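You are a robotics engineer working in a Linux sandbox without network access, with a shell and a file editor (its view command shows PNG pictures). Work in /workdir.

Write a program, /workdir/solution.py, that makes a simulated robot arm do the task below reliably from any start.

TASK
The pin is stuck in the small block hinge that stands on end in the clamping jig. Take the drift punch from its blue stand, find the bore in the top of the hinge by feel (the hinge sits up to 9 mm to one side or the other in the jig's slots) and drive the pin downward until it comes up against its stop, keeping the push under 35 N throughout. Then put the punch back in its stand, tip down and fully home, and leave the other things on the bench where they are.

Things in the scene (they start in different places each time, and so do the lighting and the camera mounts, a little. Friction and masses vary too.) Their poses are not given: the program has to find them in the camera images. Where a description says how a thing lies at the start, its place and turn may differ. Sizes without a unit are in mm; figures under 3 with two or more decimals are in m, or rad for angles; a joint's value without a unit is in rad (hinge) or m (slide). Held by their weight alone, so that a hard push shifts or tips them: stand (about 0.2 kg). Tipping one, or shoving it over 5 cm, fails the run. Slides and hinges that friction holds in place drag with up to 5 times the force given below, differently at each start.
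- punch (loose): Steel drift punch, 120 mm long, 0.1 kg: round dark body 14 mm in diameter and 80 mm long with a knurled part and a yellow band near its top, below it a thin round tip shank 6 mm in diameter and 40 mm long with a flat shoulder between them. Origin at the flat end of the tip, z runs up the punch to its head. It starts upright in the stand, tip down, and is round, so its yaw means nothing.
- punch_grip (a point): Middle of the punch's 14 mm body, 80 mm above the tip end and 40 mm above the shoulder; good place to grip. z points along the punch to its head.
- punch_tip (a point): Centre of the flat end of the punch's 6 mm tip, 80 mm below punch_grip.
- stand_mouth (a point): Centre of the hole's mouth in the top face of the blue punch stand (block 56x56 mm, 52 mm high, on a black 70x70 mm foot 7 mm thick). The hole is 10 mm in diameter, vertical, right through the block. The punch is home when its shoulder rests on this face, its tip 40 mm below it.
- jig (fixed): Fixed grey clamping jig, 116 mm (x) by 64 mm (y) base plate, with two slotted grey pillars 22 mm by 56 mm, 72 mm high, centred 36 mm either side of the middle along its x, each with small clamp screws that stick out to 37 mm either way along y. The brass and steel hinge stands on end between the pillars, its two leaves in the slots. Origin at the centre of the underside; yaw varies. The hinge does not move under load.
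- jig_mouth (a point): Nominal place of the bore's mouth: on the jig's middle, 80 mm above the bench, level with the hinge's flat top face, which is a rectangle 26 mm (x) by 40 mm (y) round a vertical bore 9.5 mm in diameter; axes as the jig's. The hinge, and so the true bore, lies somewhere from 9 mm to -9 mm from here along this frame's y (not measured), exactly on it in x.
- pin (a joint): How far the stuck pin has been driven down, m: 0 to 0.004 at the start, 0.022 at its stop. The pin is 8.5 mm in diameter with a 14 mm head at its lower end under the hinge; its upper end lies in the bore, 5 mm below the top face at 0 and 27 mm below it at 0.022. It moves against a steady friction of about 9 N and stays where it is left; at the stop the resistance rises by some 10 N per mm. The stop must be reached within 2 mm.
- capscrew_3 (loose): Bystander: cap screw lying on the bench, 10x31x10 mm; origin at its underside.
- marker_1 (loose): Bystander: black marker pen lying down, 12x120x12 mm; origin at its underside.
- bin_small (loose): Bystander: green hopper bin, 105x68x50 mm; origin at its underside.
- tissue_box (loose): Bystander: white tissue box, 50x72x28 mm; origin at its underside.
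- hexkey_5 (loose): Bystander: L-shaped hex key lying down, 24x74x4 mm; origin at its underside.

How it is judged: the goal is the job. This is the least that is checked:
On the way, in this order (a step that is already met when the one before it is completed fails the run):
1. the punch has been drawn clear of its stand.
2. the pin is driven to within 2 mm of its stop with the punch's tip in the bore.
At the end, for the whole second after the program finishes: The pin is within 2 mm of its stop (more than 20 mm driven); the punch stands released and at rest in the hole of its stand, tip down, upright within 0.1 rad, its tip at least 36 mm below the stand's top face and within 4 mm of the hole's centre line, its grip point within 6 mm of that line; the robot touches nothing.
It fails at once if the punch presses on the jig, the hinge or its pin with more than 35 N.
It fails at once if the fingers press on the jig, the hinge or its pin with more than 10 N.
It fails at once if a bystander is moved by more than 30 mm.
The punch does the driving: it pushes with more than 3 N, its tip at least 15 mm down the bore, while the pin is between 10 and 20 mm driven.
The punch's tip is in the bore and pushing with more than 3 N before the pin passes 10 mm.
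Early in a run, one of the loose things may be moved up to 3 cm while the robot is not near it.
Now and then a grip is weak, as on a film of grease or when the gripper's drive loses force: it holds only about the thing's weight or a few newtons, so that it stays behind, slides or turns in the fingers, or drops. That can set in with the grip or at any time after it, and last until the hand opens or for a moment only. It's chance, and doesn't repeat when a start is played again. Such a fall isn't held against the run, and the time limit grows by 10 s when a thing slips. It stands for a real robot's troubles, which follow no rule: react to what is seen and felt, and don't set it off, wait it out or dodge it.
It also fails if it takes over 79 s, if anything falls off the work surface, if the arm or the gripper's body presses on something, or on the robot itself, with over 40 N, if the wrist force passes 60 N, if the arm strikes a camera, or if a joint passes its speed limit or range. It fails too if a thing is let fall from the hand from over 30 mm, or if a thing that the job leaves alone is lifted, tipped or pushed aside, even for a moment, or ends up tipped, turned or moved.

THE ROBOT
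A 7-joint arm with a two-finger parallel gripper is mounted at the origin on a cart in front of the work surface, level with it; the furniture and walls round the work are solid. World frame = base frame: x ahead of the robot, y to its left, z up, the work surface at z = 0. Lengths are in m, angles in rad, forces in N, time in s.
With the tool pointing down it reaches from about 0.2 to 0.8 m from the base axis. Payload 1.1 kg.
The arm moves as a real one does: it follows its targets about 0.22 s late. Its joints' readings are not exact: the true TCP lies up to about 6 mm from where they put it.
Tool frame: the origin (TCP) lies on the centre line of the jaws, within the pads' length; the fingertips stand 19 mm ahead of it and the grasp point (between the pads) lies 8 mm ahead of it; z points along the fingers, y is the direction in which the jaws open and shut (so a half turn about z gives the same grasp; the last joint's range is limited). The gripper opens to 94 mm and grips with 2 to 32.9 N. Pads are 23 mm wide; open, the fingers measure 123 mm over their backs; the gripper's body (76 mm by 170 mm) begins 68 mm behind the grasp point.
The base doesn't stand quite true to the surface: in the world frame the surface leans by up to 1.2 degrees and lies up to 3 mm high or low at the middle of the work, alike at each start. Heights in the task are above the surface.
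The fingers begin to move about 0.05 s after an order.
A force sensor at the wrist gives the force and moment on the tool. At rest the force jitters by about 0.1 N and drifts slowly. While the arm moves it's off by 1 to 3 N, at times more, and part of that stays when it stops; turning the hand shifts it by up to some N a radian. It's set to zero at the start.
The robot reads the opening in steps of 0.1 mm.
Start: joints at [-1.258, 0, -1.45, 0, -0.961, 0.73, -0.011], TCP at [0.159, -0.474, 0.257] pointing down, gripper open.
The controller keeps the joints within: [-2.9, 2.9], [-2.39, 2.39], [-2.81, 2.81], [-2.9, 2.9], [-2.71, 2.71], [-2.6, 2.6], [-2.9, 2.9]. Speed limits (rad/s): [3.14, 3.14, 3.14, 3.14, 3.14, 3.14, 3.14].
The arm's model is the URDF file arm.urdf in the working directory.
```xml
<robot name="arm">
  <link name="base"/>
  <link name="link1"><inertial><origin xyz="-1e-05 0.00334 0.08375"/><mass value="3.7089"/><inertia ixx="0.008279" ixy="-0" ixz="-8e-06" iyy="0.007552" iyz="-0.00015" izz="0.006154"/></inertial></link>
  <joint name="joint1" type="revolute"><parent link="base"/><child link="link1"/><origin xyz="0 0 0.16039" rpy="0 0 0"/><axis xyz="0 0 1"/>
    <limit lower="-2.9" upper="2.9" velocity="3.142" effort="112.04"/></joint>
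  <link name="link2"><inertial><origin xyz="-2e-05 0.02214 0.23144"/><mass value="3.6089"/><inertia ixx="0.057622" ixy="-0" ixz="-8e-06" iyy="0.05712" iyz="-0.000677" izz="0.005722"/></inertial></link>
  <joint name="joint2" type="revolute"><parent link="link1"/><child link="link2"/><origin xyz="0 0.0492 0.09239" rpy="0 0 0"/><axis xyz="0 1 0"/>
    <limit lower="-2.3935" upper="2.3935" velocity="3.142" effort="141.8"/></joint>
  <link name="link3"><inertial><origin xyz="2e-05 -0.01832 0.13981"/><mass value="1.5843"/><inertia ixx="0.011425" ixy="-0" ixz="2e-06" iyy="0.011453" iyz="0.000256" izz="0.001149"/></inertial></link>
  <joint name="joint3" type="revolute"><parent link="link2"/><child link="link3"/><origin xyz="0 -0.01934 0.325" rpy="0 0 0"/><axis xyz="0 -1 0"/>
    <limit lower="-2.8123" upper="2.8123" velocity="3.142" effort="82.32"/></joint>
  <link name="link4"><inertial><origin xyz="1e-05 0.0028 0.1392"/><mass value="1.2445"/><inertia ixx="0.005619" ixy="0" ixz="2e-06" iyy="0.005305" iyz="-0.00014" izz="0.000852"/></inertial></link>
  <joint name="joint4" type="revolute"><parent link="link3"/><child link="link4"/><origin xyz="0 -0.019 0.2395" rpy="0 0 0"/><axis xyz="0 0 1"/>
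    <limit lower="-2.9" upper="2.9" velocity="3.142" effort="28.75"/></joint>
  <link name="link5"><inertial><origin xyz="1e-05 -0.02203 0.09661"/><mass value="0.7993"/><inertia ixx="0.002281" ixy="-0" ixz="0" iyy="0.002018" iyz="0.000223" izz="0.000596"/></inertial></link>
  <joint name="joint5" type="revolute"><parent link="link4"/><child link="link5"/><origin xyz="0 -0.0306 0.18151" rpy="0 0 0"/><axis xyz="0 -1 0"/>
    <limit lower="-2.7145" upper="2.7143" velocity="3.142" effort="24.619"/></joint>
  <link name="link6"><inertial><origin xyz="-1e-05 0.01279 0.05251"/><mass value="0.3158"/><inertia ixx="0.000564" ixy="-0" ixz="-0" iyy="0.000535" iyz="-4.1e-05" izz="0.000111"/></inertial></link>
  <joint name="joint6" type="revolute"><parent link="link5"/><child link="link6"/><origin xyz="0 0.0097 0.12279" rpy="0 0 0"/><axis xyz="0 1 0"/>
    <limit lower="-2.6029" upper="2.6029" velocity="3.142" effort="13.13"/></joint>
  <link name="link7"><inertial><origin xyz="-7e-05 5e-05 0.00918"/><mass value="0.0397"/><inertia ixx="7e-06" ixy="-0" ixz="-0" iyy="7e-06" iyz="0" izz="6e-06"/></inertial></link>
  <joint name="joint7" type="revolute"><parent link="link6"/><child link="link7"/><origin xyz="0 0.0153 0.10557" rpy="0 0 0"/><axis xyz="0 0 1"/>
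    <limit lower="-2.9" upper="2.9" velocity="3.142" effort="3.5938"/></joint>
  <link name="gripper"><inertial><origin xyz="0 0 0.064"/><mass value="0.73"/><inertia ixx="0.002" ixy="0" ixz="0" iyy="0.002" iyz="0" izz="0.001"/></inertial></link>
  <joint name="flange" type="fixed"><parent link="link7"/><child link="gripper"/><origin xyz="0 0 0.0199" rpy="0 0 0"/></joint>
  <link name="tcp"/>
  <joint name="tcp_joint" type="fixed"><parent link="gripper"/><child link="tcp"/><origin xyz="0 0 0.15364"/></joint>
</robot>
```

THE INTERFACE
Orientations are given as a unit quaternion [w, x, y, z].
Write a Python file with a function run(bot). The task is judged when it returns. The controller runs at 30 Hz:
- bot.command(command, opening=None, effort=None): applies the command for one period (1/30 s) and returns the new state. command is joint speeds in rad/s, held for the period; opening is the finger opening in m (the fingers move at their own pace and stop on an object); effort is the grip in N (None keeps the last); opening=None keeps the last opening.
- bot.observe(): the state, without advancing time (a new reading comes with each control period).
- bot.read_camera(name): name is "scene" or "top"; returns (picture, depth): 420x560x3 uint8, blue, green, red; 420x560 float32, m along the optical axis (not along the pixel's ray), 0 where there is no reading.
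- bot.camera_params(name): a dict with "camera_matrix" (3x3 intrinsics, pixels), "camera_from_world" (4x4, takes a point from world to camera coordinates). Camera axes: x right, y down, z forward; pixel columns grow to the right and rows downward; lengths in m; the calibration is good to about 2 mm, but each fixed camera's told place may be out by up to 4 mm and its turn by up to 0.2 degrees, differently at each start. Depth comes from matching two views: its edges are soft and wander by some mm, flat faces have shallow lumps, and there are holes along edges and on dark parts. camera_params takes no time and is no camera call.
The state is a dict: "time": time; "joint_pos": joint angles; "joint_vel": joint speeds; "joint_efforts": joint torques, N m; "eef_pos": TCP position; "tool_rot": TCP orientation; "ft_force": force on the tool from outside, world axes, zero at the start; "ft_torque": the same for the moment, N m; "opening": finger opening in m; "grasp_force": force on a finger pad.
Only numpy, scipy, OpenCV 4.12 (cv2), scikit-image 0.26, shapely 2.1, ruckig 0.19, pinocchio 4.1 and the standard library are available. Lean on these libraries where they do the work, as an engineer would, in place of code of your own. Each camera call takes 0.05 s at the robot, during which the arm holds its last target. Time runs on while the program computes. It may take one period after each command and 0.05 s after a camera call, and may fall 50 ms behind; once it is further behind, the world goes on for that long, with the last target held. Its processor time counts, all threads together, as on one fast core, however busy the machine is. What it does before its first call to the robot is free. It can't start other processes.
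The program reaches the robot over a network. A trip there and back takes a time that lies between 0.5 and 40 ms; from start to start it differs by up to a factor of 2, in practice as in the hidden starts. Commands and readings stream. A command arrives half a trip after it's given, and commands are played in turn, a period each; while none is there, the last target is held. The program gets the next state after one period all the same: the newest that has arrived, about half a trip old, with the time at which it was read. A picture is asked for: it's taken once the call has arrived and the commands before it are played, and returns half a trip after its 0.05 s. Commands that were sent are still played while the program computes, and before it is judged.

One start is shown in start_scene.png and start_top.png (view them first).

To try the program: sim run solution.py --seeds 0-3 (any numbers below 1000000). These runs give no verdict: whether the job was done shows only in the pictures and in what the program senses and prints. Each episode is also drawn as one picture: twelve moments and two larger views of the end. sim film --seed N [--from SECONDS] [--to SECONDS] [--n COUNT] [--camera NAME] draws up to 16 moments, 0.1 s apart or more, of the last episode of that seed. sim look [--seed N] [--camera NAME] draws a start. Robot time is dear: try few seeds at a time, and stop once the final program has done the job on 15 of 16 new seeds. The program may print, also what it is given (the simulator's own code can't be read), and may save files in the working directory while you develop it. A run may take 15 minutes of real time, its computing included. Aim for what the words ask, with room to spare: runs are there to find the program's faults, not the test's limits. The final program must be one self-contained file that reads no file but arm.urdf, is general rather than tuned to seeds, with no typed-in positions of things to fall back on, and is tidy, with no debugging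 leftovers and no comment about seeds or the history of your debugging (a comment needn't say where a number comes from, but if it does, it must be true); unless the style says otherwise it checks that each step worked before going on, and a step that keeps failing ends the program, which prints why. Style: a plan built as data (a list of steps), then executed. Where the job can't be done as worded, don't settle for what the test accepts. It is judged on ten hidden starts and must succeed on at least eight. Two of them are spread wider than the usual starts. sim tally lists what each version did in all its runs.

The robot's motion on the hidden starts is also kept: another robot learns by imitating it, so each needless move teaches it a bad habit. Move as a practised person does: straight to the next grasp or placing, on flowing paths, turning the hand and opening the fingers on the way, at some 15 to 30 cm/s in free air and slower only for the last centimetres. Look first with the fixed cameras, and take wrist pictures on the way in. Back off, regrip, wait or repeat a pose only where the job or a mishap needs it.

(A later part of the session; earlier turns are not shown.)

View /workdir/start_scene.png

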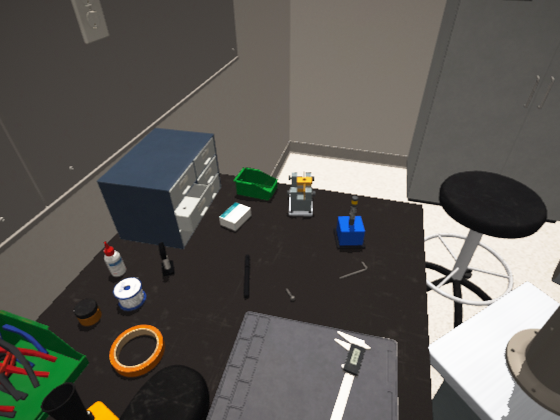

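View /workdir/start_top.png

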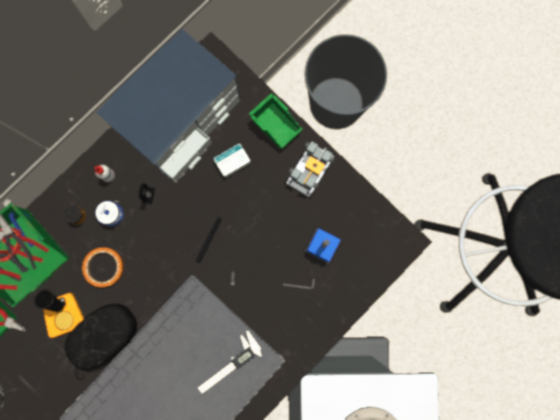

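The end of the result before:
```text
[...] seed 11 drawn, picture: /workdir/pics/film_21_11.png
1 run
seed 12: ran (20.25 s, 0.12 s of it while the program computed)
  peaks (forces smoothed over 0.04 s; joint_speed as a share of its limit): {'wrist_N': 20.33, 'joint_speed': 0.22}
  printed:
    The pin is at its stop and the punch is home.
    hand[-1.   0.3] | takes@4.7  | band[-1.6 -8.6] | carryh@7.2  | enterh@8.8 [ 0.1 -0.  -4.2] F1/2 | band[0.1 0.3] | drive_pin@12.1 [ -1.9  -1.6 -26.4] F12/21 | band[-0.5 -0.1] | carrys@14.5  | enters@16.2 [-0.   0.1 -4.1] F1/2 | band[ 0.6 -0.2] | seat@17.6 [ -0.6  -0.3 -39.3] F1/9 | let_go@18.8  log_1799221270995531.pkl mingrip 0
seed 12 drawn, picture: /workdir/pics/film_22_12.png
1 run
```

```bash
cd /workdir; sed -n '1,70p;255,900p' solution.py | head -c 29500; awk 'length>100{print FILENAME": "FNR}' solution.py
```

```bash
cd /workdir; sed -n '/^def survey/,$p' solution.py; wc -l solution.py
```

```text
"""Drive the stuck pin out of the hinge with the drift punch, then put the punch back.

The fixed cameras give the stand and the hinge. The punch's yellow band, seen by the scene
camera, tells where the punch is in the hand and whether it has slid. The wrist force finds
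the bore and the pin's stop. The job is a list of steps (build_plan) that run() executes.
Units are m, rad, N and s.
"""
from collections import Counter, deque
from dataclasses import dataclass
from typing import Callable

import cv2
import numpy as np
import pinocchio as pin
import ruckig
from scipy import ndimage
from scipy.interpolate import BSpline

# The things. Places on the punch are measured from its tip.
PUNCH_LENGTH = 0.120
PUNCH_RADIUS = 0.007
SHANK_LENGTH = 0.040
GRIP_POINT = 0.080
BAND_POINT = 0.1084
BAND_FRONT = 0.0055         # from the axis to the middle of the band's visible half
STAND_HEIGHT = 0.052
STAND_WIDTH = 0.056
HINGE_HEIGHT = 0.080
PIN_START_DEPTH = 0.009     # of the pin's upper end: at most this at the start
STOP_DEPTH = 0.027          # and this at its stop
PIN_FRICTION = 9.0

# The robot.
DT = 1 / 30
GRASP_AHEAD = 0.008
FINGERTIP_AHEAD = 0.019
FINGER_THICKNESS = 0.0145
BODY_FRONT = 0.025          # from the jaws' centre line to the flat side of the body
PAD_WIDTH = 0.023
BODY_SIZE = (0.076, 0.170)
GRIP_FORCE = 32.9
OPENING = 0.050
NARROW_OPENING = 0.028
JOINT_LIMITS = np.array([2.9, 2.39, 2.81, 2.9, 2.71, 2.6, 2.9])
JOINT_SPEED = 2.4
JOINT_PLAY = np.array([5.0, 5.5, 4.6, 4.0, 3.5, 1.5, 1.5]) / 1000   # friction over servo gain
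SERVO_RECOVERY = 4.0        # 1/s at which the servos take up friction themselves, in free air
LEAD_TIME = 0.08            # targets run this far ahead along a path, to offset the lag

# The way of working.
REACH = (0.2, 0.85)
TRAVEL_SPEED = 0.28
TOUCH_SPEED = 0.013
TOUCH_FORCE = 2.5
PUSH_LIMIT = 31.0
STOP_RISE = 10.0            # push this much harder than the sliding pin needs, to feel the stop
HOVER = 0.045               # height of the tip over a hole when the aim is checked
CARRY_HEIGHT = 0.140        # of the tip over the bench
ENTERED = 0.0028            # a tip this far below a face is in the hole
STROKE_SPEED = 0.009
STROKES = (                 # the search for a hole: (offset from its expected place, half length)
    [(offset / 1000, 0.0045) for offset in (0, 2.6, -2.6, 5.2, -5.2)]
    + [(offset / 1000, 0.010) for offset in (1.3, -1.3, 3.9, -3.9, 7.0, -7.0, 9.6, -9.6)])
MAX_TRIES = 4


class Setback(Exception):
    """A step did not work; plan, if given, is the way on from here."""

    def __init__(self, reason, plan=None):
    best, mouth = 20.0, None
    for xy in patches(view, view.colour_mask((10, 38), 70, 90), HINGE_HEIGHT, 0.10):
        points = view.bench.point(np.median(xy, axis=0) + offsets, HINGE_HEIGHT)
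        face = view.sample(brass, points)
        rim = ndimage.minimum_filter(face, footprint=ring, mode="constant")
        contrast = rim - ndimage.uniform_filter(face, 3)
        spot = np.unravel_index(contrast.argmax(), contrast.shape)
        if contrast[spot] > best:
            best, mouth = contrast[spot], points[spot]
            shade = view.sample(view.red + view.green, points)
            for _ in range(3):
                distance = np.linalg.norm(points - mouth, axis=-1)
                darkness = np.median(shade[abs(distance - 0.009) < 0.001]) - shade
                darkness *= distance < 0.008
                weights = np.clip(darkness / darkness.max(), 0.15, 0.7) - 0.15
                mouth = np.tensordot(weights, points, 2) / weights.sum()
    return mouth


def find_band(view, expected, axis, sideways, lengthways, before_palm=False):
    """The point of the punch's axis behind its yellow band, or None.

    The band is looked for round the expected point, and placed on the plane through that
    point that holds the axis and faces the camera. Seen before the palm, it has to be told
    from the gripper's orange parts.
    """
    facing = unit(across(view.eye - expected, axis))
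    steps = grid(np.arange(-sideways, sideways, 0.0007), np.arange(*lengthways, 0.0007))
    points = expected + steps @ np.array([np.cross(axis, facing), axis])
    yellow = view.yellowness()
    if before_palm:
        hue = (view.green - view.blue) / np.maximum(view.red - view.blue, 1)
        yellow *= np.clip((hue - 0.56) / 0.05, 0, 1)
    yellow = view.sample(yellow, points + BAND_FRONT * facing)
    labels, _ = ndimage.label(yellow > 30)
    found = []
    for index, box in enumerate(ndimage.find_objects(labels), 1):
        blob = labels == index
        if 60 < blob.sum() < 650 and max(blob[box].shape) < 32:
            weights = np.clip(yellow / yellow[blob].max(), 0.15, 0.55) - 0.15
            weights *= ndimage.binary_dilation(blob, iterations=3)
            found.append(np.tensordot(weights, points, 2) / weights.sum())
    return min(found, key=lambda point: np.linalg.norm(point - expected), default=None)


def hand_error(view, empty, position, rotation, opening):
    """How far from the given pose the camera sees the open hand, at right angles to its fingers.

    The tool's x faces the camera. The fingers' outlines against the picture without the arm
    give the error along y, the depth of the body's side the error along x.
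    """
    error = np.zeros(3)
    ys = np.arange(-0.07, 0.07, 0.0005)
    points = position + grid(ys, np.arange(-0.02, 0.015, 0.002)) @ rotation[:, 1:].T
    cover = np.clip(view.sample(view.change_from(empty), points) / 25, 0, 1).mean(axis=0)
    ridges = ndimage.gaussian_filter1d(cover, 10) - ndimage.gaussian_filter1d(cover, 30)
    shifts = np.arange(-0.014, 0.014, 0.00025)
    finger = (opening + FINGER_THICKNESS) / 2
    left, right = (np.interp(shifts + side * finger, ys, ridges) for side in (-1, 1))
    best = np.argmax(left + right)
    if min(left[best], right[best]) > 0.15:
        error[1] = shifts[best]
    patch = grid(np.arange(-0.05, 0.05, 0.004), np.arange(-0.125, -0.085, 0.004))
    pixels = view.project(position + BODY_FRONT * rotation[:, 0] + patch @ rotation[:, 1:].T)
    pixels = np.clip(pixels.round().astype(int), 0, np.array(view.depth.shape[::-1]) - 1)
    body = view.eye + view.rays(pixels) * view.depth[pixels[..., 1], pixels[..., 0], None]
    front = np.median((body - position) @ rotation[:, 0]) - BODY_FRONT
    if abs(front) < 0.014:
        error[0] = front
    return rotation @ error


def find_lying_punch(view, empty):
    """(tip, axis) of the punch lying on the bench: a new yellow spot at the end of a new bar."""
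    change = np.minimum(view.change_from(empty), 60)
    spots = (view.yellowness() > 35) & (change > 30)
    _, _, stats, centres = cv2.connectedComponentsWithStats(spots.astype(np.uint8))
    angles = np.radians(np.arange(0, 360, 0.5))
    ways = np.c_[np.cos(angles), np.sin(angles)][:, None]
    bar = ways * np.arange(0.016, BAND_POINT, 0.003)[:, None]
    flank = ways[..., ::-1] * [-0.013, 0.013]
    best, punch = 15.0, None
    for area, centre in zip(stats[1:, cv2.CC_STAT_AREA], centres[1:]):
        if not 8 < area < 120:
            continue
        band = view.on_level(centre, 1.5 * PUNCH_RADIUS)[:2]
        middle, left, right = (
            view.sample(change, view.bench.point(band + bar + side * flank, PUNCH_RADIUS)).mean(1)
            for side in (0, -1, 1))
        score = ndimage.gaussian_filter1d(middle - (left + right) / 2, 4, mode="wrap")
        if score.max() > best:
            best = score.max()
            tip = view.bench.point(band + BAND_POINT * ways[score.argmax(), 0], PUNCH_RADIUS)
            punch = tip, unit(view.bench.point(band, PUNCH_RADIUS) - tip)
    return punch


def free_grip_point(view, tip, axis):
    """Where along the lying punch the open fingers and the hand have most room, or None."""
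    _, points = view.cloud(np.ones(view.depth.shape, bool))
    heights = view.bench.height(points)
    flat = (points - tip) @ frame(view.bench.up, axis)[:, :2]
    near = np.linalg.norm(flat, axis=1) < 0.25
    flat, heights = flat[near], heights[near]
    parts = ((0.022, (PAD_WIDTH / 2, NARROW_OPENING / 2 + FINGER_THICKNESS)),
             (0.085, np.array(BODY_SIZE) / 2))

    def room(place):
        gaps = [(abs(flat[heights > height] - [place, 0]) - half).max(axis=1)
                for height, half in parts]
        return np.sort(np.concatenate([*gaps, np.full(4, 0.012)]))[3]     # past stray readings

    place = max((0.075, 0.066, 0.085, 0.057, 0.095, 0.105), key=room)
    return place if room(place) > 0.003 else None


# ---------------------------------------------------------------------------------- moving

POINTING_DOWN = np.diag([1.0, -1.0, -1.0])


def frame(axis, front):
    """A rotation with z along the axis and x toward the front."""
    x = unit(across(front, axis))
    return np.column_stack([x, np.cross(axis, x), axis])


def to_rotation(attitude):
    """The tool's rotation for an attitude: (lean about x, lean about y, heading)."""
    heading, lean = attitude * [0, 0, 1], attitude * [1, 1, 0]
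    return pin.exp3(heading) @ pin.exp3(lean) @ POINTING_DOWN


def to_attitude(rotation, position):
    """The attitude of a rotation, its heading wound so that the last joint stays in range."""
    w, x, y, z = np.roll(pin.Quaternion(rotation @ POINTING_DOWN).coeffs(), 1)
    azimuth = np.arctan2(position[1], position[0])
    heading = azimuth + (2 * np.arctan2(z, w) - azimuth) % (2 * np.pi)
    lean = pin.log3(pin.exp3(np.array([0, 0, -heading])) @ rotation @ POINTING_DOWN)
    return np.array([lean[0], lean[1], heading])


def timing(length, speed, gentle):
    """Distance and speed, period by period, of a jerk-limited move with a gentle first part."""
    generator = ruckig.Ruckig(1, DT)
    request, answer = ruckig.InputParameter(1), ruckig.OutputParameter(1)
    request.current_position, request.target_position = [0.0], [length]
    request.max_velocity = [speed]
    result = ruckig.Result.Working
    while result == ruckig.Result.Working:
        limits = (0.18, 0.6) if request.current_position[0] < gentle else (0.6, 3.0)
        request.max_acceleration, request.max_jerk = [limits[0]], [limits[1]]
        result = generator.update(request, answer)
        answer.pass_to_input(request)
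        yield answer.new_position[0], answer.new_velocity[0]


class Arm:
    """Tool-pose targets turned into joint speeds, and the latest readings."""

    def __init__(self, bot):
        self.bot = bot
        self.model = pin.buildModelFromUrdf("arm.urdf")
        self.data = self.model.createData()
        self.tcp = self.model.getFrameId("tcp")
        self.state = bot.observe()
        self.joints = np.array(self.state["joint_pos"])
        self.posture, self.sent = self.joints.copy(), self.joints.copy()
        self.sense = np.zeros(7)        # which way each joint last moved, -1 to 1
        self.taken_up = np.zeros(7)     # the part of that which its servo has taken up
        self.position, rotation = self.pose()
        self.attitude = to_attitude(rotation, self.position)
        self.opening = None
        self.holding = False
        self.forces = deque([np.zeros(3)], maxlen=6)
        self.force_zero = np.zeros(3)
        self.grips = deque([0.0], maxlen=10)

    def pose(self):
        """The tool's position and rotation as the joints read."""
        w, x, y, z = self.state["tool_rot"]
        return np.array(self.state["eef_pos"]), pin.Quaternion(w, x, y, z).normalized().matrix()

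    def force(self):
        return np.mean(list(self.forces)[-2:], axis=0) - self.force_zero

    def tare(self):
        self.force_zero = np.mean(self.forces, axis=0)

    def grip_is_weak(self):
        return max(self.grips) < GRIP_FORCE / 2

    def solve(self, position, attitude, relax):
        """Joints for a pose, near the present ones and relaxed toward the starting posture."""
        rotation = to_rotation(attitude)
        joints = self.joints + relax * (self.posture - self.joints) * [0, 1, 1, 1, 1, 1, 0]
        for _ in range(3):
            jacobian = pin.computeFrameJacobian(self.model, self.data, joints, self.tcp,
                                                pin.LOCAL_WORLD_ALIGNED)
            tool = pin.updateFramePlacement(self.model, self.data, self.tcp)
            error = np.r_[position - tool.translation, pin.log3(rotation @ tool.rotation.T)]
            joints += jacobian.T @ np.linalg.solve(jacobian @ jacobian.T + 1e-5 * np.eye(6), error)
        return np.clip(joints, 0.03 - JOINT_LIMITS, JOINT_LIMITS - 0.03)

    def step(self, position=None, attitude=None, relax=0.0, assist=slice(None)):
        """Send one period's target.

        A joint that reverses would stick for some mm of tool travel, so the targets of the
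        joints to assist get a head start, which fades as their servos take up the friction.
        """
        self.position = self.position if position is None else position
        self.attitude = self.attitude if attitude is None else attitude
        change = self.solve(self.position, self.attitude, relax) - self.joints
        change /= max(1.0, abs(change).max() / (JOINT_SPEED * DT))
        self.joints += change
        self.sense[assist] = np.clip(self.sense + np.clip(change / 0.0002, -1, 1), -1, 1)[assist]
        if self.force()[2] < 5:
            self.taken_up += SERVO_RECOVERY * DT * (self.sense - self.taken_up)
        target = self.joints + JOINT_PLAY * (self.sense - self.taken_up)
        self.state = self.bot.command((target - self.sent) / DT, opening=self.opening,
                                      effort=GRIP_FORCE)
        self.sent = target
        self.forces.append(np.array(self.state["ft_force"]))
        self.grips.append(self.state["grasp_force"])
        if self.holding and self.state["opening"] < 1.4 * PUNCH_RADIUS:
            self.holding = False
            raise PunchLost("the punch has slipped out of the fingers")

    def wait(self, seconds):
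        for _ in range(round(seconds / DT)):
            self.step()

    def settle(self, speed):
        """Wait, briefly, until the lagging arm is slower than this."""
        for _ in range(20):
            before = self.pose()[0]
            self.step()
            here = self.pose()[0]
            near = np.linalg.norm(here - self.position) < 0.005
            if near and np.linalg.norm(here - before) < speed * DT:
                return

    def move(self, corners, rotation=None, turn_after=0.0, gentle=0.0):
        """Follow a smooth curve that rounds the corners and ends at the last one.

        The hand turns to the new rotation on the way, once it has gone turn_after. Over the
        gentle distance it gathers speed slowly, which keeps it closer to its line.
        """
        control = np.array([self.position, *corners])
        degree = min(2, len(corners))
        knots = np.pad(np.linspace(0, 1, len(control) - degree + 1), degree, mode="edge")
        curve = BSpline(knots, control, degree)(np.linspace(0, 1, 200))
        arc = np.r_[0, np.cumsum(np.linalg.norm(np.diff(curve, axis=0), axis=1) + 1e-7)]
        start = self.attitude
        turn = 0 * start if rotation is None else to_attitude(rotation, corners[-1]) - start
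        begin = min(turn_after / arc[-1], 0.5)
        span = max(arc[-1], 0.25 * np.linalg.norm(turn) / (1 - begin), 0.002)
        for distance, speed in timing(span, TRAVEL_SPEED, gentle):
            progress = min((distance + LEAD_TIME * speed) / span, 1.0)
            share = max(progress - begin, 0) / (1 - begin)
            self.step(np.array([np.interp(progress * arc[-1], arc, xs) for xs in curve.T]),
                      start + turn * share ** 2 * (3 - 2 * share), relax=5 * speed * DT)

    def open(self, opening):
        self.holding, self.opening = False, opening

    def grip(self):
        """Close the fingers and check that the punch's body is between them."""
        self.opening = 0.0
        widths = deque(maxlen=3)
        for period in range(40):
            self.step()
            widths.append(self.state["opening"])
            if period > 4 and np.ptp(widths) < 0.0003:
                break
        if abs(widths[-1] - 2 * PUNCH_RADIUS) > 0.003:
            raise PunchLost(f"the fingers closed to {1000 * widths[-1]:.1f} mm, not on the punch")
        self.holding = True


# ---------------------------------------------------------------------------------- the job

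@dataclass
class Hole:
    """The stand's hole or the hinge's bore."""
    seen: np.ndarray        # its mouth, where the scene camera has it
    offset: np.ndarray      # the scene camera's coordinates less the arm's, hereabouts
    range_share: float      # how much of a band seen too high is put down to distance
    rest_depth: float       # how deep the tip of a punch left in it would be

    @property
    def mouth(self):
        return self.seen - self.offset


class Job:
    """What is known about the scene and about the punch in the hand."""

    def __init__(self, bot):
        self.bot = bot
        self.arm = Arm(bot)
        self.start = self.arm.position
        self.empties = {}       # the first view of each camera, without the arm
        self.view = None        # the scene camera's latest view
        self.top_offset = None  # the top camera's coordinates less the scene camera's
        self.bench = self.up = None
        self.holes = {}
        self.stand_at_start = None
        self.stand_offset = None    # the stand's offset when the hand points down
        self.lying = None       # (tip, axis, grip point) of a punch lying on the bench
        self.tip = self.axis = self.front = None    # of the held punch, in the tool frame
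        self.probe = None
        self.pin_driven = False

    def look(self):
        """Take a scene picture; returns the tool's pose at that moment."""
        before = self.arm.pose()[0]
        self.view = View(self.bot, "scene", self.empties["scene"].bench)
        self.arm.state = self.bot.observe()
        position, rotation = self.arm.pose()
        return (before + position) / 2, rotation

    def toward_camera(self, point):
        return unit(across(self.view.eye - point, self.up))

    def note_grip(self, tip, axis, front):
        """Record where the punch just gripped is in the hand; the jaws have centred it."""
        position, rotation = self.arm.pose()
        self.tip = rotation.T @ (tip - position) * [1, 0, 1]
        self.axis, self.front = np.array(axis, float), np.array(front, float)

    def tip_now(self):
        position, rotation = self.arm.pose()
        return position + rotation @ self.tip

    def depth(self, hole):
        return (hole.mouth - self.tip_now()) @ self.up

    def band_error(self, hole):
        """Look at the held punch: how far its band is from where it should be, or None."""
        position, rotation = self.look()
        expected = position + rotation @ (self.tip + BAND_POINT * self.axis) + hole.offset
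        band = find_band(self.view, expected, self.up, 0.022, (-0.062, 0.042),
                         before_palm=self.front[2] > 0)
        return None if band is None else band - expected

    def measure_slide(self, hole, least=0.002):
        """How far the punch has slid toward its head since the last look; allows for it."""
        error = self.band_error(hole)
        slide = 0.0 if error is None else error @ self.up
        if abs(slide) < least:
            return 0.0
        self.tip = self.tip + slide * self.axis
        return slide

    def note_face(self, hole, depth=0.0):
        """The tip is known to be at this depth: move the mouth along the line of sight to suit."""
        sight = hole.seen - self.view.eye
        hole.offset = hole.offset + sight * (self.depth(hole) - depth) / (sight @ self.up)

    def follow_stand(self):
        """Update the stand's place from the latest view if it has been moved."""
        stand = self.holes["stand"]
        first = stand_outline(self.empties["scene"], self.stand_at_start)
        now = stand_outline(self.view, stand.seen)
        if first and now and abs(now[1] / first[1] - 1) < 0.2:
            seen = self.stand_at_start + now[0] - first[0]
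            if np.linalg.norm(seen - stand.seen) > 0.0025:
                stand.seen = seen


class Probe:
    """Small motions of the upright punch, steered by its tip."""

    def __init__(self, job):
        self.job = job
        self.tip = job.arm.position + to_rotation(job.arm.attitude) @ job.tip    # the target
        self.reach = job.tip.copy()
        self.speed = 0.0

    def step(self, speed, sideways=0.0, assist=slice(None)):
        """Go down at a speed and sideways by a step; the hand turns along with the base."""
        arm = self.job.arm
        self.speed = min(speed, max(self.speed, 0) + 0.6 * DT)
        before, self.tip = self.tip, self.tip + sideways - self.speed * DT * self.job.up
        swing = np.angle(complex(*self.tip[:2]) / complex(*before[:2]))
        attitude = arm.attitude + [0, 0, swing]
        arm.step(self.tip - to_rotation(attitude) @ self.reach, attitude, assist=assist)

    def stop(self, preload):
        """Take back the lead that the target has on the arm, but for a preload."""
        lead = (self.job.tip_now() - self.tip) @ self.job.up
        self.step(0.0, max(lead - preload, 0) * self.job.up, assist=[])

    def lower(self, hole, slow_at, max_depth, toward=None, touch=TOUCH_FORCE, top_speed=0.12):
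        """Go down, slowly from one depth on, until the tip touches (True) or is at another.

        On the way it is steered over the point given, and its drift from there trimmed out.
        """
        job, up = self.job, self.job.up
        trim, outward = 0.0, unit(across(hole.mouth, up))
        for _ in range(round(8 / DT)):
            if job.arm.force() @ up > touch + 40 * max(self.speed - TOUCH_SPEED, 0):
                self.stop(0.003)
                return True
            if job.depth(hole) > max_depth:
                return False
            gap = (self.tip - hole.mouth) @ up + slow_at
            way = np.zeros(3)
            if toward is not None:
                if gap < 0.004:
                    trim += 2 * DT * np.clip((toward - job.tip_now()) @ outward, -0.001, 0.001)
                way = across(toward - self.tip, up) + trim * outward
                way /= max(1.0, np.linalg.norm(way) / (0.03 * DT))
            self.step(np.clip(6 * gap, TOUCH_SPEED, top_speed), way)
        raise Setback("the punch does not go down")

    def stroke(self, hole, way):
        """Slide the pressed tip this way over the face; True if it drops into the hole."""
        job, up = self.job, self.job.up
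        direction, end, face = unit(way), job.tip_now() + way, job.depth(hole)
        for _ in range(round(4 / DT)):
            press = job.arm.force() @ up
            if press < 1.5 or job.depth(hole) > face + 0.0006:
                self.step(0.0, direction * ((job.tip_now() - self.tip) @ direction), assist=[])
                self.lower(hole, -1.0, ENTERED + 0.001, touch=10.0)
                if job.depth(hole) > ENTERED:
                    return True
                face = job.depth(hole)
            elif (end - job.tip_now()) @ direction < 0 or -job.arm.force() @ direction > 8:
                break
            self.step(max(0.001 * (7 - press), 0), STROKE_SPEED * DT * direction, assist=[0])
        return False


def regrip(job, hole):
    """Renew a slipping grip on a punch that stands in a hole, higher up if it has slid far."""
    arm = job.arm
    arm.settle(0.003)
    tip, slid = job.tip_now(), GRASP_AHEAD + GRIP_POINT - job.tip[2]
    arm.open(2 * PUNCH_RADIUS + 0.007)
    arm.wait(0.13)
    if slid > 0.018:
        arm.move([arm.position + slid * job.up])
    arm.grip()
    job.note_grip(tip, job.axis, job.front)
    job.measure_slide(hole, least=0.001)
    job.probe = Probe(job)


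def search_face(job, hole):
    """Feel over the face in strokes until the tip drops into the hole.

    The strokes run round the arm's base, so that the joints that press need not move.
    """
    arm, up = job.arm, job.up
    outward = unit(across(hole.mouth, up))
    for offset, half_length in STROKES:
        middle = hole.mouth + offset * outward
        half = half_length * np.cross(up, outward)
        half *= np.sign((middle - job.tip_now()) @ half) or 1
        reach = to_rotation(arm.attitude) @ job.tip
        arm.move([arm.position + 0.013 * up, middle - half + 0.009 * up - reach])
        job.probe = Probe(job)
        job.probe.lower(hole, -0.009, ENTERED + 0.001, middle - half)
        if job.depth(hole) > ENTERED:
            return
        if job.depth(hole) < -0.002:
            job.measure_slide(hole)
            job.note_face(hole)
            raise Setback("the face is higher than it seemed")
        if job.probe.stroke(hole, 2 * half):
            return
    raise Setback("no hole was felt")


def standing_punch(job, hole):
    """(tip, axis) of a punch standing in the hole, in the scene camera's coordinates, or None."""
    tip = hole.seen - hole.rest_depth * job.up
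    expected = tip + BAND_POINT * job.up
    band = find_band(job.view, expected, job.up, 0.05, (-0.035, 0.035))
    if band is None:
        return None
    sight = unit(band - job.view.eye)
    if hole is job.holes["stand"]:      # upright, but the stand may have moved
        band = band + sight * ((expected - band) @ job.up) / (sight @ job.up)
        return band - BAND_POINT * job.up, job.up
    aside = across(band - tip, sight)   # its tip is in the bore, but it may lean
    return tip, unit(aside - sight * np.sqrt(max(BAND_POINT ** 2 - aside @ aside, 0)))


# ---------------------------------------------------------------------------------- the steps

def survey(job):
    """Find the bench, the stand and the bore with both fixed cameras."""
    places = np.full((2, 2, 3), np.nan)     # by camera, then by thing
    for row, name in zip(places, ("top", "scene")):
        view = job.empties[name] = View(job.bot, name)
        view.bench = fit_bench(view, np.zeros(2), REACH[1])
        for place, point in zip(row, (find_stand(view), find_bore(view))):
            place[:] = np.nan if point is None else point
    missed = np.isnan(places[..., 0])
    if missed.sum() > 1:
        raise Setback("the stand and the hinge are not both in view")
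    for camera, thing in np.argwhere(missed):
        way = places[1 - camera, thing] - places[1 - camera, 1 - thing]
        places[camera, thing] = places[camera, 1 - thing] + way
    for row, view in zip(places, job.empties.values()):
        view.bench = fit_bench(view, row.mean(axis=0)[:2], 0.3)
        row[:] = view.on_level(view.project(row), np.array([STAND_HEIGHT, HINGE_HEIGHT]))
    top, scene = places
    if np.linalg.norm(top - scene, axis=1).max() > 0.025:
        raise Setback("the cameras disagree")
    benches = [view.bench for view in job.empties.values()]
    job.bench = Bench(np.mean([b.slope for b in benches], axis=0),
                      np.mean([b.level for b in benches]))
    job.up, job.view, job.top_offset = job.bench.up, job.empties["scene"], top[0] - scene[0]
    stand = job.bench.point((top[0] + scene[0])[:2] / 2, STAND_HEIGHT)
    hinge = job.bench.point((stand + top[1] - top[0])[:2], HINGE_HEIGHT)
    job.stand_at_start, job.stand_offset = scene[0], scene[0] - stand
    job.holes = {"stand": Hole(scene[0], job.stand_offset, 0.15, SHANK_LENGTH),
                 "hinge": Hole(scene[1], scene[1] - hinge, 0.45, 0.007)}


def take(job, where):
    """Reach over the standing punch, line the hand up with it by sight, and grip it."""
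    arm, hole = job.arm, job.holes[where]
    job.holes["stand"].offset = job.stand_offset
    tip, axis = standing_punch(job, hole) or (hole.seen - hole.rest_depth * job.up, job.up)
    clear = PUNCH_LENGTH + FINGERTIP_AHEAD + 0.012
    arm.open(OPENING)
    for _ in range(MAX_TRIES):
        rotation = frame(axis, job.toward_camera(tip)) @ POINTING_DOWN
        over = tip - hole.offset + clear * axis
        distance = np.linalg.norm(across(over - arm.position, job.up))
        arm.move([over + min(0.3 * distance, 0.07) * axis, over], rotation)
        arm.settle(0.03)
        position, rotation = job.look()
        earlier, punch = tip, standing_punch(job, hole)
        if punch is None:
            raise PunchLost(f"the punch is not in the {where}")
        tip, axis = punch
        if np.linalg.norm(tip - earlier) < 0.01:
            break
    if where == "stand" and np.linalg.norm(across(tip - hole.seen, job.up)) > 0.003:
        hole.seen = tip + SHANK_LENGTH * job.up
    error = hand_error(job.view, job.empties["scene"], position + hole.offset, rotation,
                       arm.state["opening"])
    for each in job.holes.values():
        each.offset = each.offset + error
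    job.stand_offset = job.holes["stand"].offset
    tip = tip - hole.offset
    arm.move([tip + (clear - 0.01) * axis, tip + (GRIP_POINT + GRASP_AHEAD) * axis],
             frame(axis, job.toward_camera(tip + hole.offset)) @ POINTING_DOWN)
    arm.settle(0.03)
    arm.grip()
    job.note_grip(tip, axis=(0, 0, -1), front=(1, 0, 0))
    if arm.grip_is_weak():
        job.probe = Probe(job)
        regrip(job, hole)


def carry(job, where):
    """Draw the punch out, bring it upright over the hole, and correct the aim by sight."""
    arm, hole, up = job.arm, job.holes[where], job.up
    if where == "stand":
        job.follow_stand()
    rotation = frame(u
```

```text
def survey(job):
    """Find the bench, the stand and the bore with both fixed cameras."""
    places = np.full((2, 2, 3), np.nan)     # by camera, then by thing
    for row, name in zip(places, ("top", "scene")):
        view = job.empties[name] = View(job.bot, name)
        view.bench = fit_bench(view, np.zeros(2), REACH[1])
        for place, point in zip(row, (find_stand(view), find_bore(view))):
            place[:] = np.nan if point is None else point
    missed = np.isnan(places[..., 0])
    if missed.sum() > 1:
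        raise Setback("the stand and the hinge are not both in view")
    for camera, thing in np.argwhere(missed):
        way = places[1 - camera, thing] - places[1 - camera, 1 - thing]
        places[camera, thing] = places[camera, 1 - thing] + way
    for row, view in zip(places, job.empties.values()):
        view.bench = fit_bench(view, row.mean(axis=0)[:2], 0.3)
        row[:] = view.on_level(view.project(row), np.array([STAND_HEIGHT, HINGE_HEIGHT]))
    top, scene = places
    if np.linalg.norm(top - scene, axis=1).max() > 0.025:
        raise Setback("the cameras disagree")
    benches = [view.bench for view in job.empties.values()]
    job.bench = Bench(np.mean([b.slope for b in benches], axis=0),
                      np.mean([b.level for b in benches]))
    job.up, job.view, job.top_offset = job.bench.up, job.empties["scene"], top[0] - scene[0]
    stand = job.bench.point((top[0] + scene[0])[:2] / 2, STAND_HEIGHT)
    hinge = job.bench.point((stand + top[1] - top[0])[:2], HINGE_HEIGHT)
    job.stand_at_start, job.stand_offset = scene[0], scene[0] - stand
    job.holes = {"stand": Hole(scene[0], job.stand_offset, 0.15, SHANK_LENGTH),
                 "hinge": Hole(scene[1], scene[1] - hinge, 0.45, 0.007)}


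def take(job, where):
    """Reach over the standing punch, line the hand up with it by sight, and grip it."""
    arm, hole = job.arm, job.holes[where]
    job.holes["stand"].offset = job.stand_offset
    tip, axis = standing_punch(job, hole) or (hole.seen - hole.rest_depth * job.up, job.up)
    clear = PUNCH_LENGTH + FINGERTIP_AHEAD + 0.012
    arm.open(OPENING)
    for _ in range(MAX_TRIES):
        rotation = frame(axis, job.toward_camera(tip)) @ POINTING_DOWN
        over = tip - hole.offset + clear * axis
        distance = np.linalg.norm(across(over - arm.position, job.up))
        arm.move([over + min(0.3 * distance, 0.07) * axis, over], rotation)
        arm.settle(0.03)
        position, rotation = job.look()
        earlier, punch = tip, standing_punch(job, hole)
        if punch is None:
            raise PunchLost(f"the punch is not in the {where}")
        tip, axis = punch
        if np.linalg.norm(tip - earlier) < 0.01:
            break
    if where == "stand" and np.linalg.norm(across(tip - hole.seen, job.up)) > 0.003:
        hole.seen = tip + SHANK_LENGTH * job.up
    error = hand_error(job.view, job.empties["scene"], position + hole.offset, rotation,
                       arm.state["opening"])
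    for each in job.holes.values():
        each.offset = each.offset + error
    job.stand_offset = job.holes["stand"].offset
    tip = tip - hole.offset
    arm.move([tip + (clear - 0.01) * axis, tip + (GRIP_POINT + GRASP_AHEAD) * axis],
             frame(axis, job.toward_camera(tip + hole.offset)) @ POINTING_DOWN)
    arm.settle(0.03)
    arm.grip()
    job.note_grip(tip, axis=(0, 0, -1), front=(1, 0, 0))
    if arm.grip_is_weak():
        job.probe = Probe(job)
        regrip(job, hole)


def carry(job, where):
    """Draw the punch out, bring it upright over the hole, and correct the aim by sight."""
    arm, hole, up = job.arm, job.holes[where], job.up
    if where == "stand":
        job.follow_stand()
    rotation = frame(up, job.toward_camera(hole.seen)) @ frame(job.axis, job.front).T
    goal = hole.mouth + HOVER * up - rotation @ job.tip
    axis = to_rotation(arm.attitude) @ job.axis
    if axis @ up > 0.7 and np.linalg.norm(across(goal - arm.position, up)) < 0.03:
        arm.move([goal], rotation)
    else:
        level = CARRY_HEIGHT + job.tip @ -job.axis
        rise, fall = (point + (level - job.bench.height(point)) * up
                      for point in (arm.position, goal))
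        out = arm.position + 0.05 * (axis if axis @ up > 0.7 else up)
        arm.move([out, rise + across(out - rise, up), fall, goal], rotation,
                 turn_after=0.08, gentle=0.025)
    arm.settle(0.012)
    arm.tare()
    error = job.band_error(hole)
    if error is not None:
        rise = error @ up
        hole.offset = hole.offset + across(error, up)
        if abs(rise) > 0.004:
            job.tip = job.tip + rise * job.axis
        else:
            sight = hole.seen + (HOVER + BAND_POINT) * up - job.view.eye
            hole.offset = hole.offset + rise * (up - hole.range_share * sight / (sight @ up))
    job.probe = Probe(job)


def enter(job, where):
    """Lower the tip at the hole; if it meets the face instead, feel for the hole."""
    hole = job.holes[where]
    if job.depth(hole) < ENTERED:
        job.probe.lower(hole, -0.005, ENTERED + 0.001, hole.mouth)
    if job.depth(hole) < ENTERED:
        slide = job.measure_slide(hole)
        if job.depth(hole) < ENTERED:
            job.note_face(hole)
            if slide > 0 and where == "hinge":
                raise Setback("the punch slides in the fingers", RENEW_GRIP)
            search_face(job, hole)


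def push(job, hole):
    """Push down under force control; True if the punch came up against something firm.

    When the punch goes more easily than the pin should, a picture tells if it is sliding.
    """
    arm = job.arm
    sliding, depths, usual, easy = [], deque(maxlen=9), PIN_FRICTION, 0
    for _ in range(round(25 / DT)):
        force = np.linalg.norm(arm.force())
        depths.append(job.depth(hole))
        advance = depths[-1] - depths[0] if len(depths) == depths.maxlen else np.nan
        if advance > 0.0004 and force > TOUCH_FORCE:
            sliding.append(force)
        enough = PUSH_LIMIT
        if len(sliding) > 15:
            usual = np.percentile(sliding, 70)
            enough = min(usual + STOP_RISE, PUSH_LIMIT)
        if advance < 0.0003 and force > enough - 2:
            return True
        touching = force > TOUCH_FORCE or depths[-1] > PIN_START_DEPTH
        easy = easy + 1 if touching and force < max(0.75 * usual, PIN_FRICTION - 1) else 0
        if easy % 10 == 9 and job.measure_slide(hole):
            return False
        if arm.grip_is_weak() or depths[-1] > STOP_DEPTH + 0.006:
            return False
        speed = min(TOUCH_SPEED, 0.0009 * (enough - force), 0.00045 * (PUSH_LIMIT - force))
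        job.probe.step(speed, assist=slice(None) if speed > 0 else [])
    return False


def drive_pin(job):
    """Push until the resistance rises at the stop, and check by sight that the tip got there."""
    hole = job.holes["hinge"]
    start = job.depth(hole)
    firm = push(job, hole)
    job.probe.stop(0.003 if firm else 0.001)
    job.measure_slide(hole)
    depth = job.depth(hole)
    hole.rest_depth = np.clip(depth, hole.rest_depth, STOP_DEPTH)
    if not firm:
        if depth < ENTERED:
            raise Setback("the punch slides in the fingers, outside the bore", RENEW_GRIP)
        regrip(job, hole)
        raise Setback(f"the grip gave way {1000 * depth:.0f} mm down the bore")
    gave_way = depth - start > 0.002
    if depth < STOP_DEPTH - (0.002 if gave_way else 0.005):
        if depth < 2 * ENTERED and not gave_way:
            job.note_face(hole)
        raise Setback(f"the punch was held up {1000 * depth:.0f} mm down")
    job.pin_driven, hole.rest_depth = True, STOP_DEPTH


def seat(job):
    """Lower the punch until its shoulder rests on the stand, and check that by sight."""
    hole = job.holes["stand"]
    job.probe.lower(hole, SHANK_LENGTH - 0.004, SHANK_LENGTH + 0.004, touch=4.0)
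    job.probe.stop(0.001)
    job.measure_slide(hole)
    depth = job.depth(hole)
    if depth < SHANK_LENGTH / 2:
        if depth < 2 * ENTERED:
            job.note_face(hole)
        raise Setback(f"the punch is only {1000 * depth:.0f} mm into the stand")


def let_go(job):
    """Open, draw the hand back, and check that the punch stands home."""
    arm, hole = job.arm, job.holes["stand"]
    arm.open(OPENING)
    arm.wait(0.2)
    arm.move([arm.position - 0.075 * to_rotation(arm.attitude)[:, 2]])
    job.look()
    job.follow_stand()
    punch = standing_punch(job, hole)
    if punch is None or np.linalg.norm(across(punch[0] - hole.seen, job.up)) > 0.01:
        raise PunchLost("the punch does not stand home")


def rise_clear(job):
    """Lift the hand over the punch's head and point it down again."""
    arm = job.arm
    high = job.bench.point(arm.position[:2], 0.2)
    arm.move([high], frame(job.up, job.toward_camera(high)) @ POINTING_DOWN, turn_after=0.04)


def find_punch(job):
    """Look for the punch after losing it; returns the plan from there."""
    arm = job.arm
    arm.open(OPENING)
    if job.bench.height(arm.position) < 0.15:
        rise_clear(job)
    arm.settle(0.03)
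    job.look()
    job.follow_stand()
    for where, hole in job.holes.items():
        punch = standing_punch(job, hole)
        tip = hole.seen - hole.rest_depth * job.up
        if punch and np.linalg.norm(punch[0] - tip) < 0.01 and punch[1] @ job.up > 0.87:
            return build_plan(where, job.pin_driven)
    aside = job.bench.point((job.start + job.holes["stand"].mouth)[:2] / 2, 0.24)
    if np.linalg.norm(aside - arm.position) > 0.01:
        arm.move([job.bench.point(arm.position[:2], 0.24), aside],
                 frame(job.up, job.toward_camera(aside)) @ POINTING_DOWN)
    arm.settle(0.03)
    job.look()
    job.follow_stand()
    seen = []
    for _ in range(2):
        arm.wait(0.2)
        top = View(job.bot, "top", job.empties["top"].bench)
        seen.append(find_lying_punch(top, job.empties["top"]))
    if None in seen:
        arm.wait(0.5)
        raise Setback("the punch is nowhere to be seen")
    if np.linalg.norm(seen[1][0] - seen[0][0]) > 0.003:
        arm.wait(1.0)
        raise Setback("the punch is still rolling")
    tip, axis = seen[1]
    place = free_grip_point(top, tip, axis)
    if place is None or not REACH[0] < np.hypot(*tip[:2]) < REACH[1]:
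        raise Setback("the punch lies where the hand cannot get at it")
    tip = tip - job.top_offset - job.stand_offset
    job.lying = job.bench.point(tip[:2], PUNCH_RADIUS), unit(across(axis, job.up)), place
    return build_plan("bench", job.pin_driven)


def pick_up(job):
    """Grip the lying punch crosswise from above, with the fingertips on the bench."""
    arm, up = job.arm, job.up
    tip, axis, place = job.lying
    spot = Hole(tip + place * axis - PUNCH_RADIUS * up, np.zeros(3), 0.0, 0.0)
    sign = -1 if axis @ unit(across(spot.mouth, up)) > 0.85 else 1      # for the last joint's sake
    arm.open(NARROW_OPENING)
    arm.move([spot.mouth + height * up for height in (0.24, 0.15, 0.105)],
             frame(up, sign * axis) @ POINTING_DOWN)
    arm.settle(0.012)
    arm.tare()
    job.tip = np.array([0, 0, FINGERTIP_AHEAD])
    job.probe = Probe(job)
    job.probe.lower(spot, -0.006, 0.012, spot.mouth, top_speed=0.04)
    below = job.depth(spot)
    if abs(below) > 0.008:
        raise PunchLost("the fingers did not meet the bench beside the punch")
    arm.move([arm.pose()[0] - 0.001 * up])      # ease off, so that the fingertips can slide
    arm.wait(0.15)
    arm.grip()
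    job.note_grip(tip - below * up, axis=(sign, 0, 0), front=(0, 0, 1))
    job.holes["stand"].offset = job.stand_offset + below * up


# ---------------------------------------------------------------------------------- the plan

@dataclass
class Step:
    name: str
    action: Callable        # action(job, *args); it may return a new plan to go on with
    args: tuple = ()
    back: int = 0           # how many steps to go back when this one fails


TAKE_FROM_STAND = [Step("take the punch from the stand", take, ("stand",))]
TAKE_FROM_HINGE = [Step("take the punch from the hinge", take, ("hinge",))]
DRIVE = [
    Step("carry the punch to the hinge", carry, ("hinge",)),
    Step("feel for the bore", enter, ("hinge",), back=1),
    Step("drive the pin", drive_pin, back=1),
]
PUT_BACK = [
    Step("carry the punch to the stand", carry, ("stand",)),
    Step("feel for the stand's hole", enter, ("stand",), back=1),
    Step("seat the punch", seat, back=1),
    Step("let go", let_go),
]
WHOLE_JOB = TAKE_FROM_STAND + DRIVE + PUT_BACK
RENEW_GRIP = PUT_BACK + WHOLE_JOB
RECOVER = [Step("find the punch", find_punch)]
PICK_UP = [Step("pick the punch up from the bench", pick_up)]
TURN_DOWN = [Step("point the hand down again", rise_clear)]


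def build_plan(punch_at, pin_driven):
    """The steps that finish the job from where the punch is."""
    if punch_at == "hinge":
        return TAKE_FROM_HINGE + ([] if pin_driven else DRIVE) + PUT_BACK
    if punch_at == "bench":
        return PICK_UP + PUT_BACK + ([] if pin_driven else TURN_DOWN + WHOLE_JOB)
    return [] if pin_driven else WHOLE_JOB


def run(bot):
    cv2.setNumThreads(1)
    job = Job(bot)
    plan = [Step("survey the bench", survey)] + build_plan("stand", pin_driven=False)
    index, failures = 0, Counter()
    while index < len(plan):
        step = plan[index]
        try:
            new_plan = step.action(job, *step.args)
            plan, index = (plan, index + 1) if new_plan is None else (new_plan, 0)
        except Setback as setback:
            print(f"{step.name}: {setback}")
            failures[step.name] += 1
            if failures[step.name] >= MAX_TRIES:
                print(f"Giving up: '{step.name}' failed {MAX_TRIES} times.")
                return
            plan, index = (setback.plan, 0) if setback.plan else (plan, index - step.back)
    print("The pin is at its stop and the punch is home.")
1068 solution.py
```

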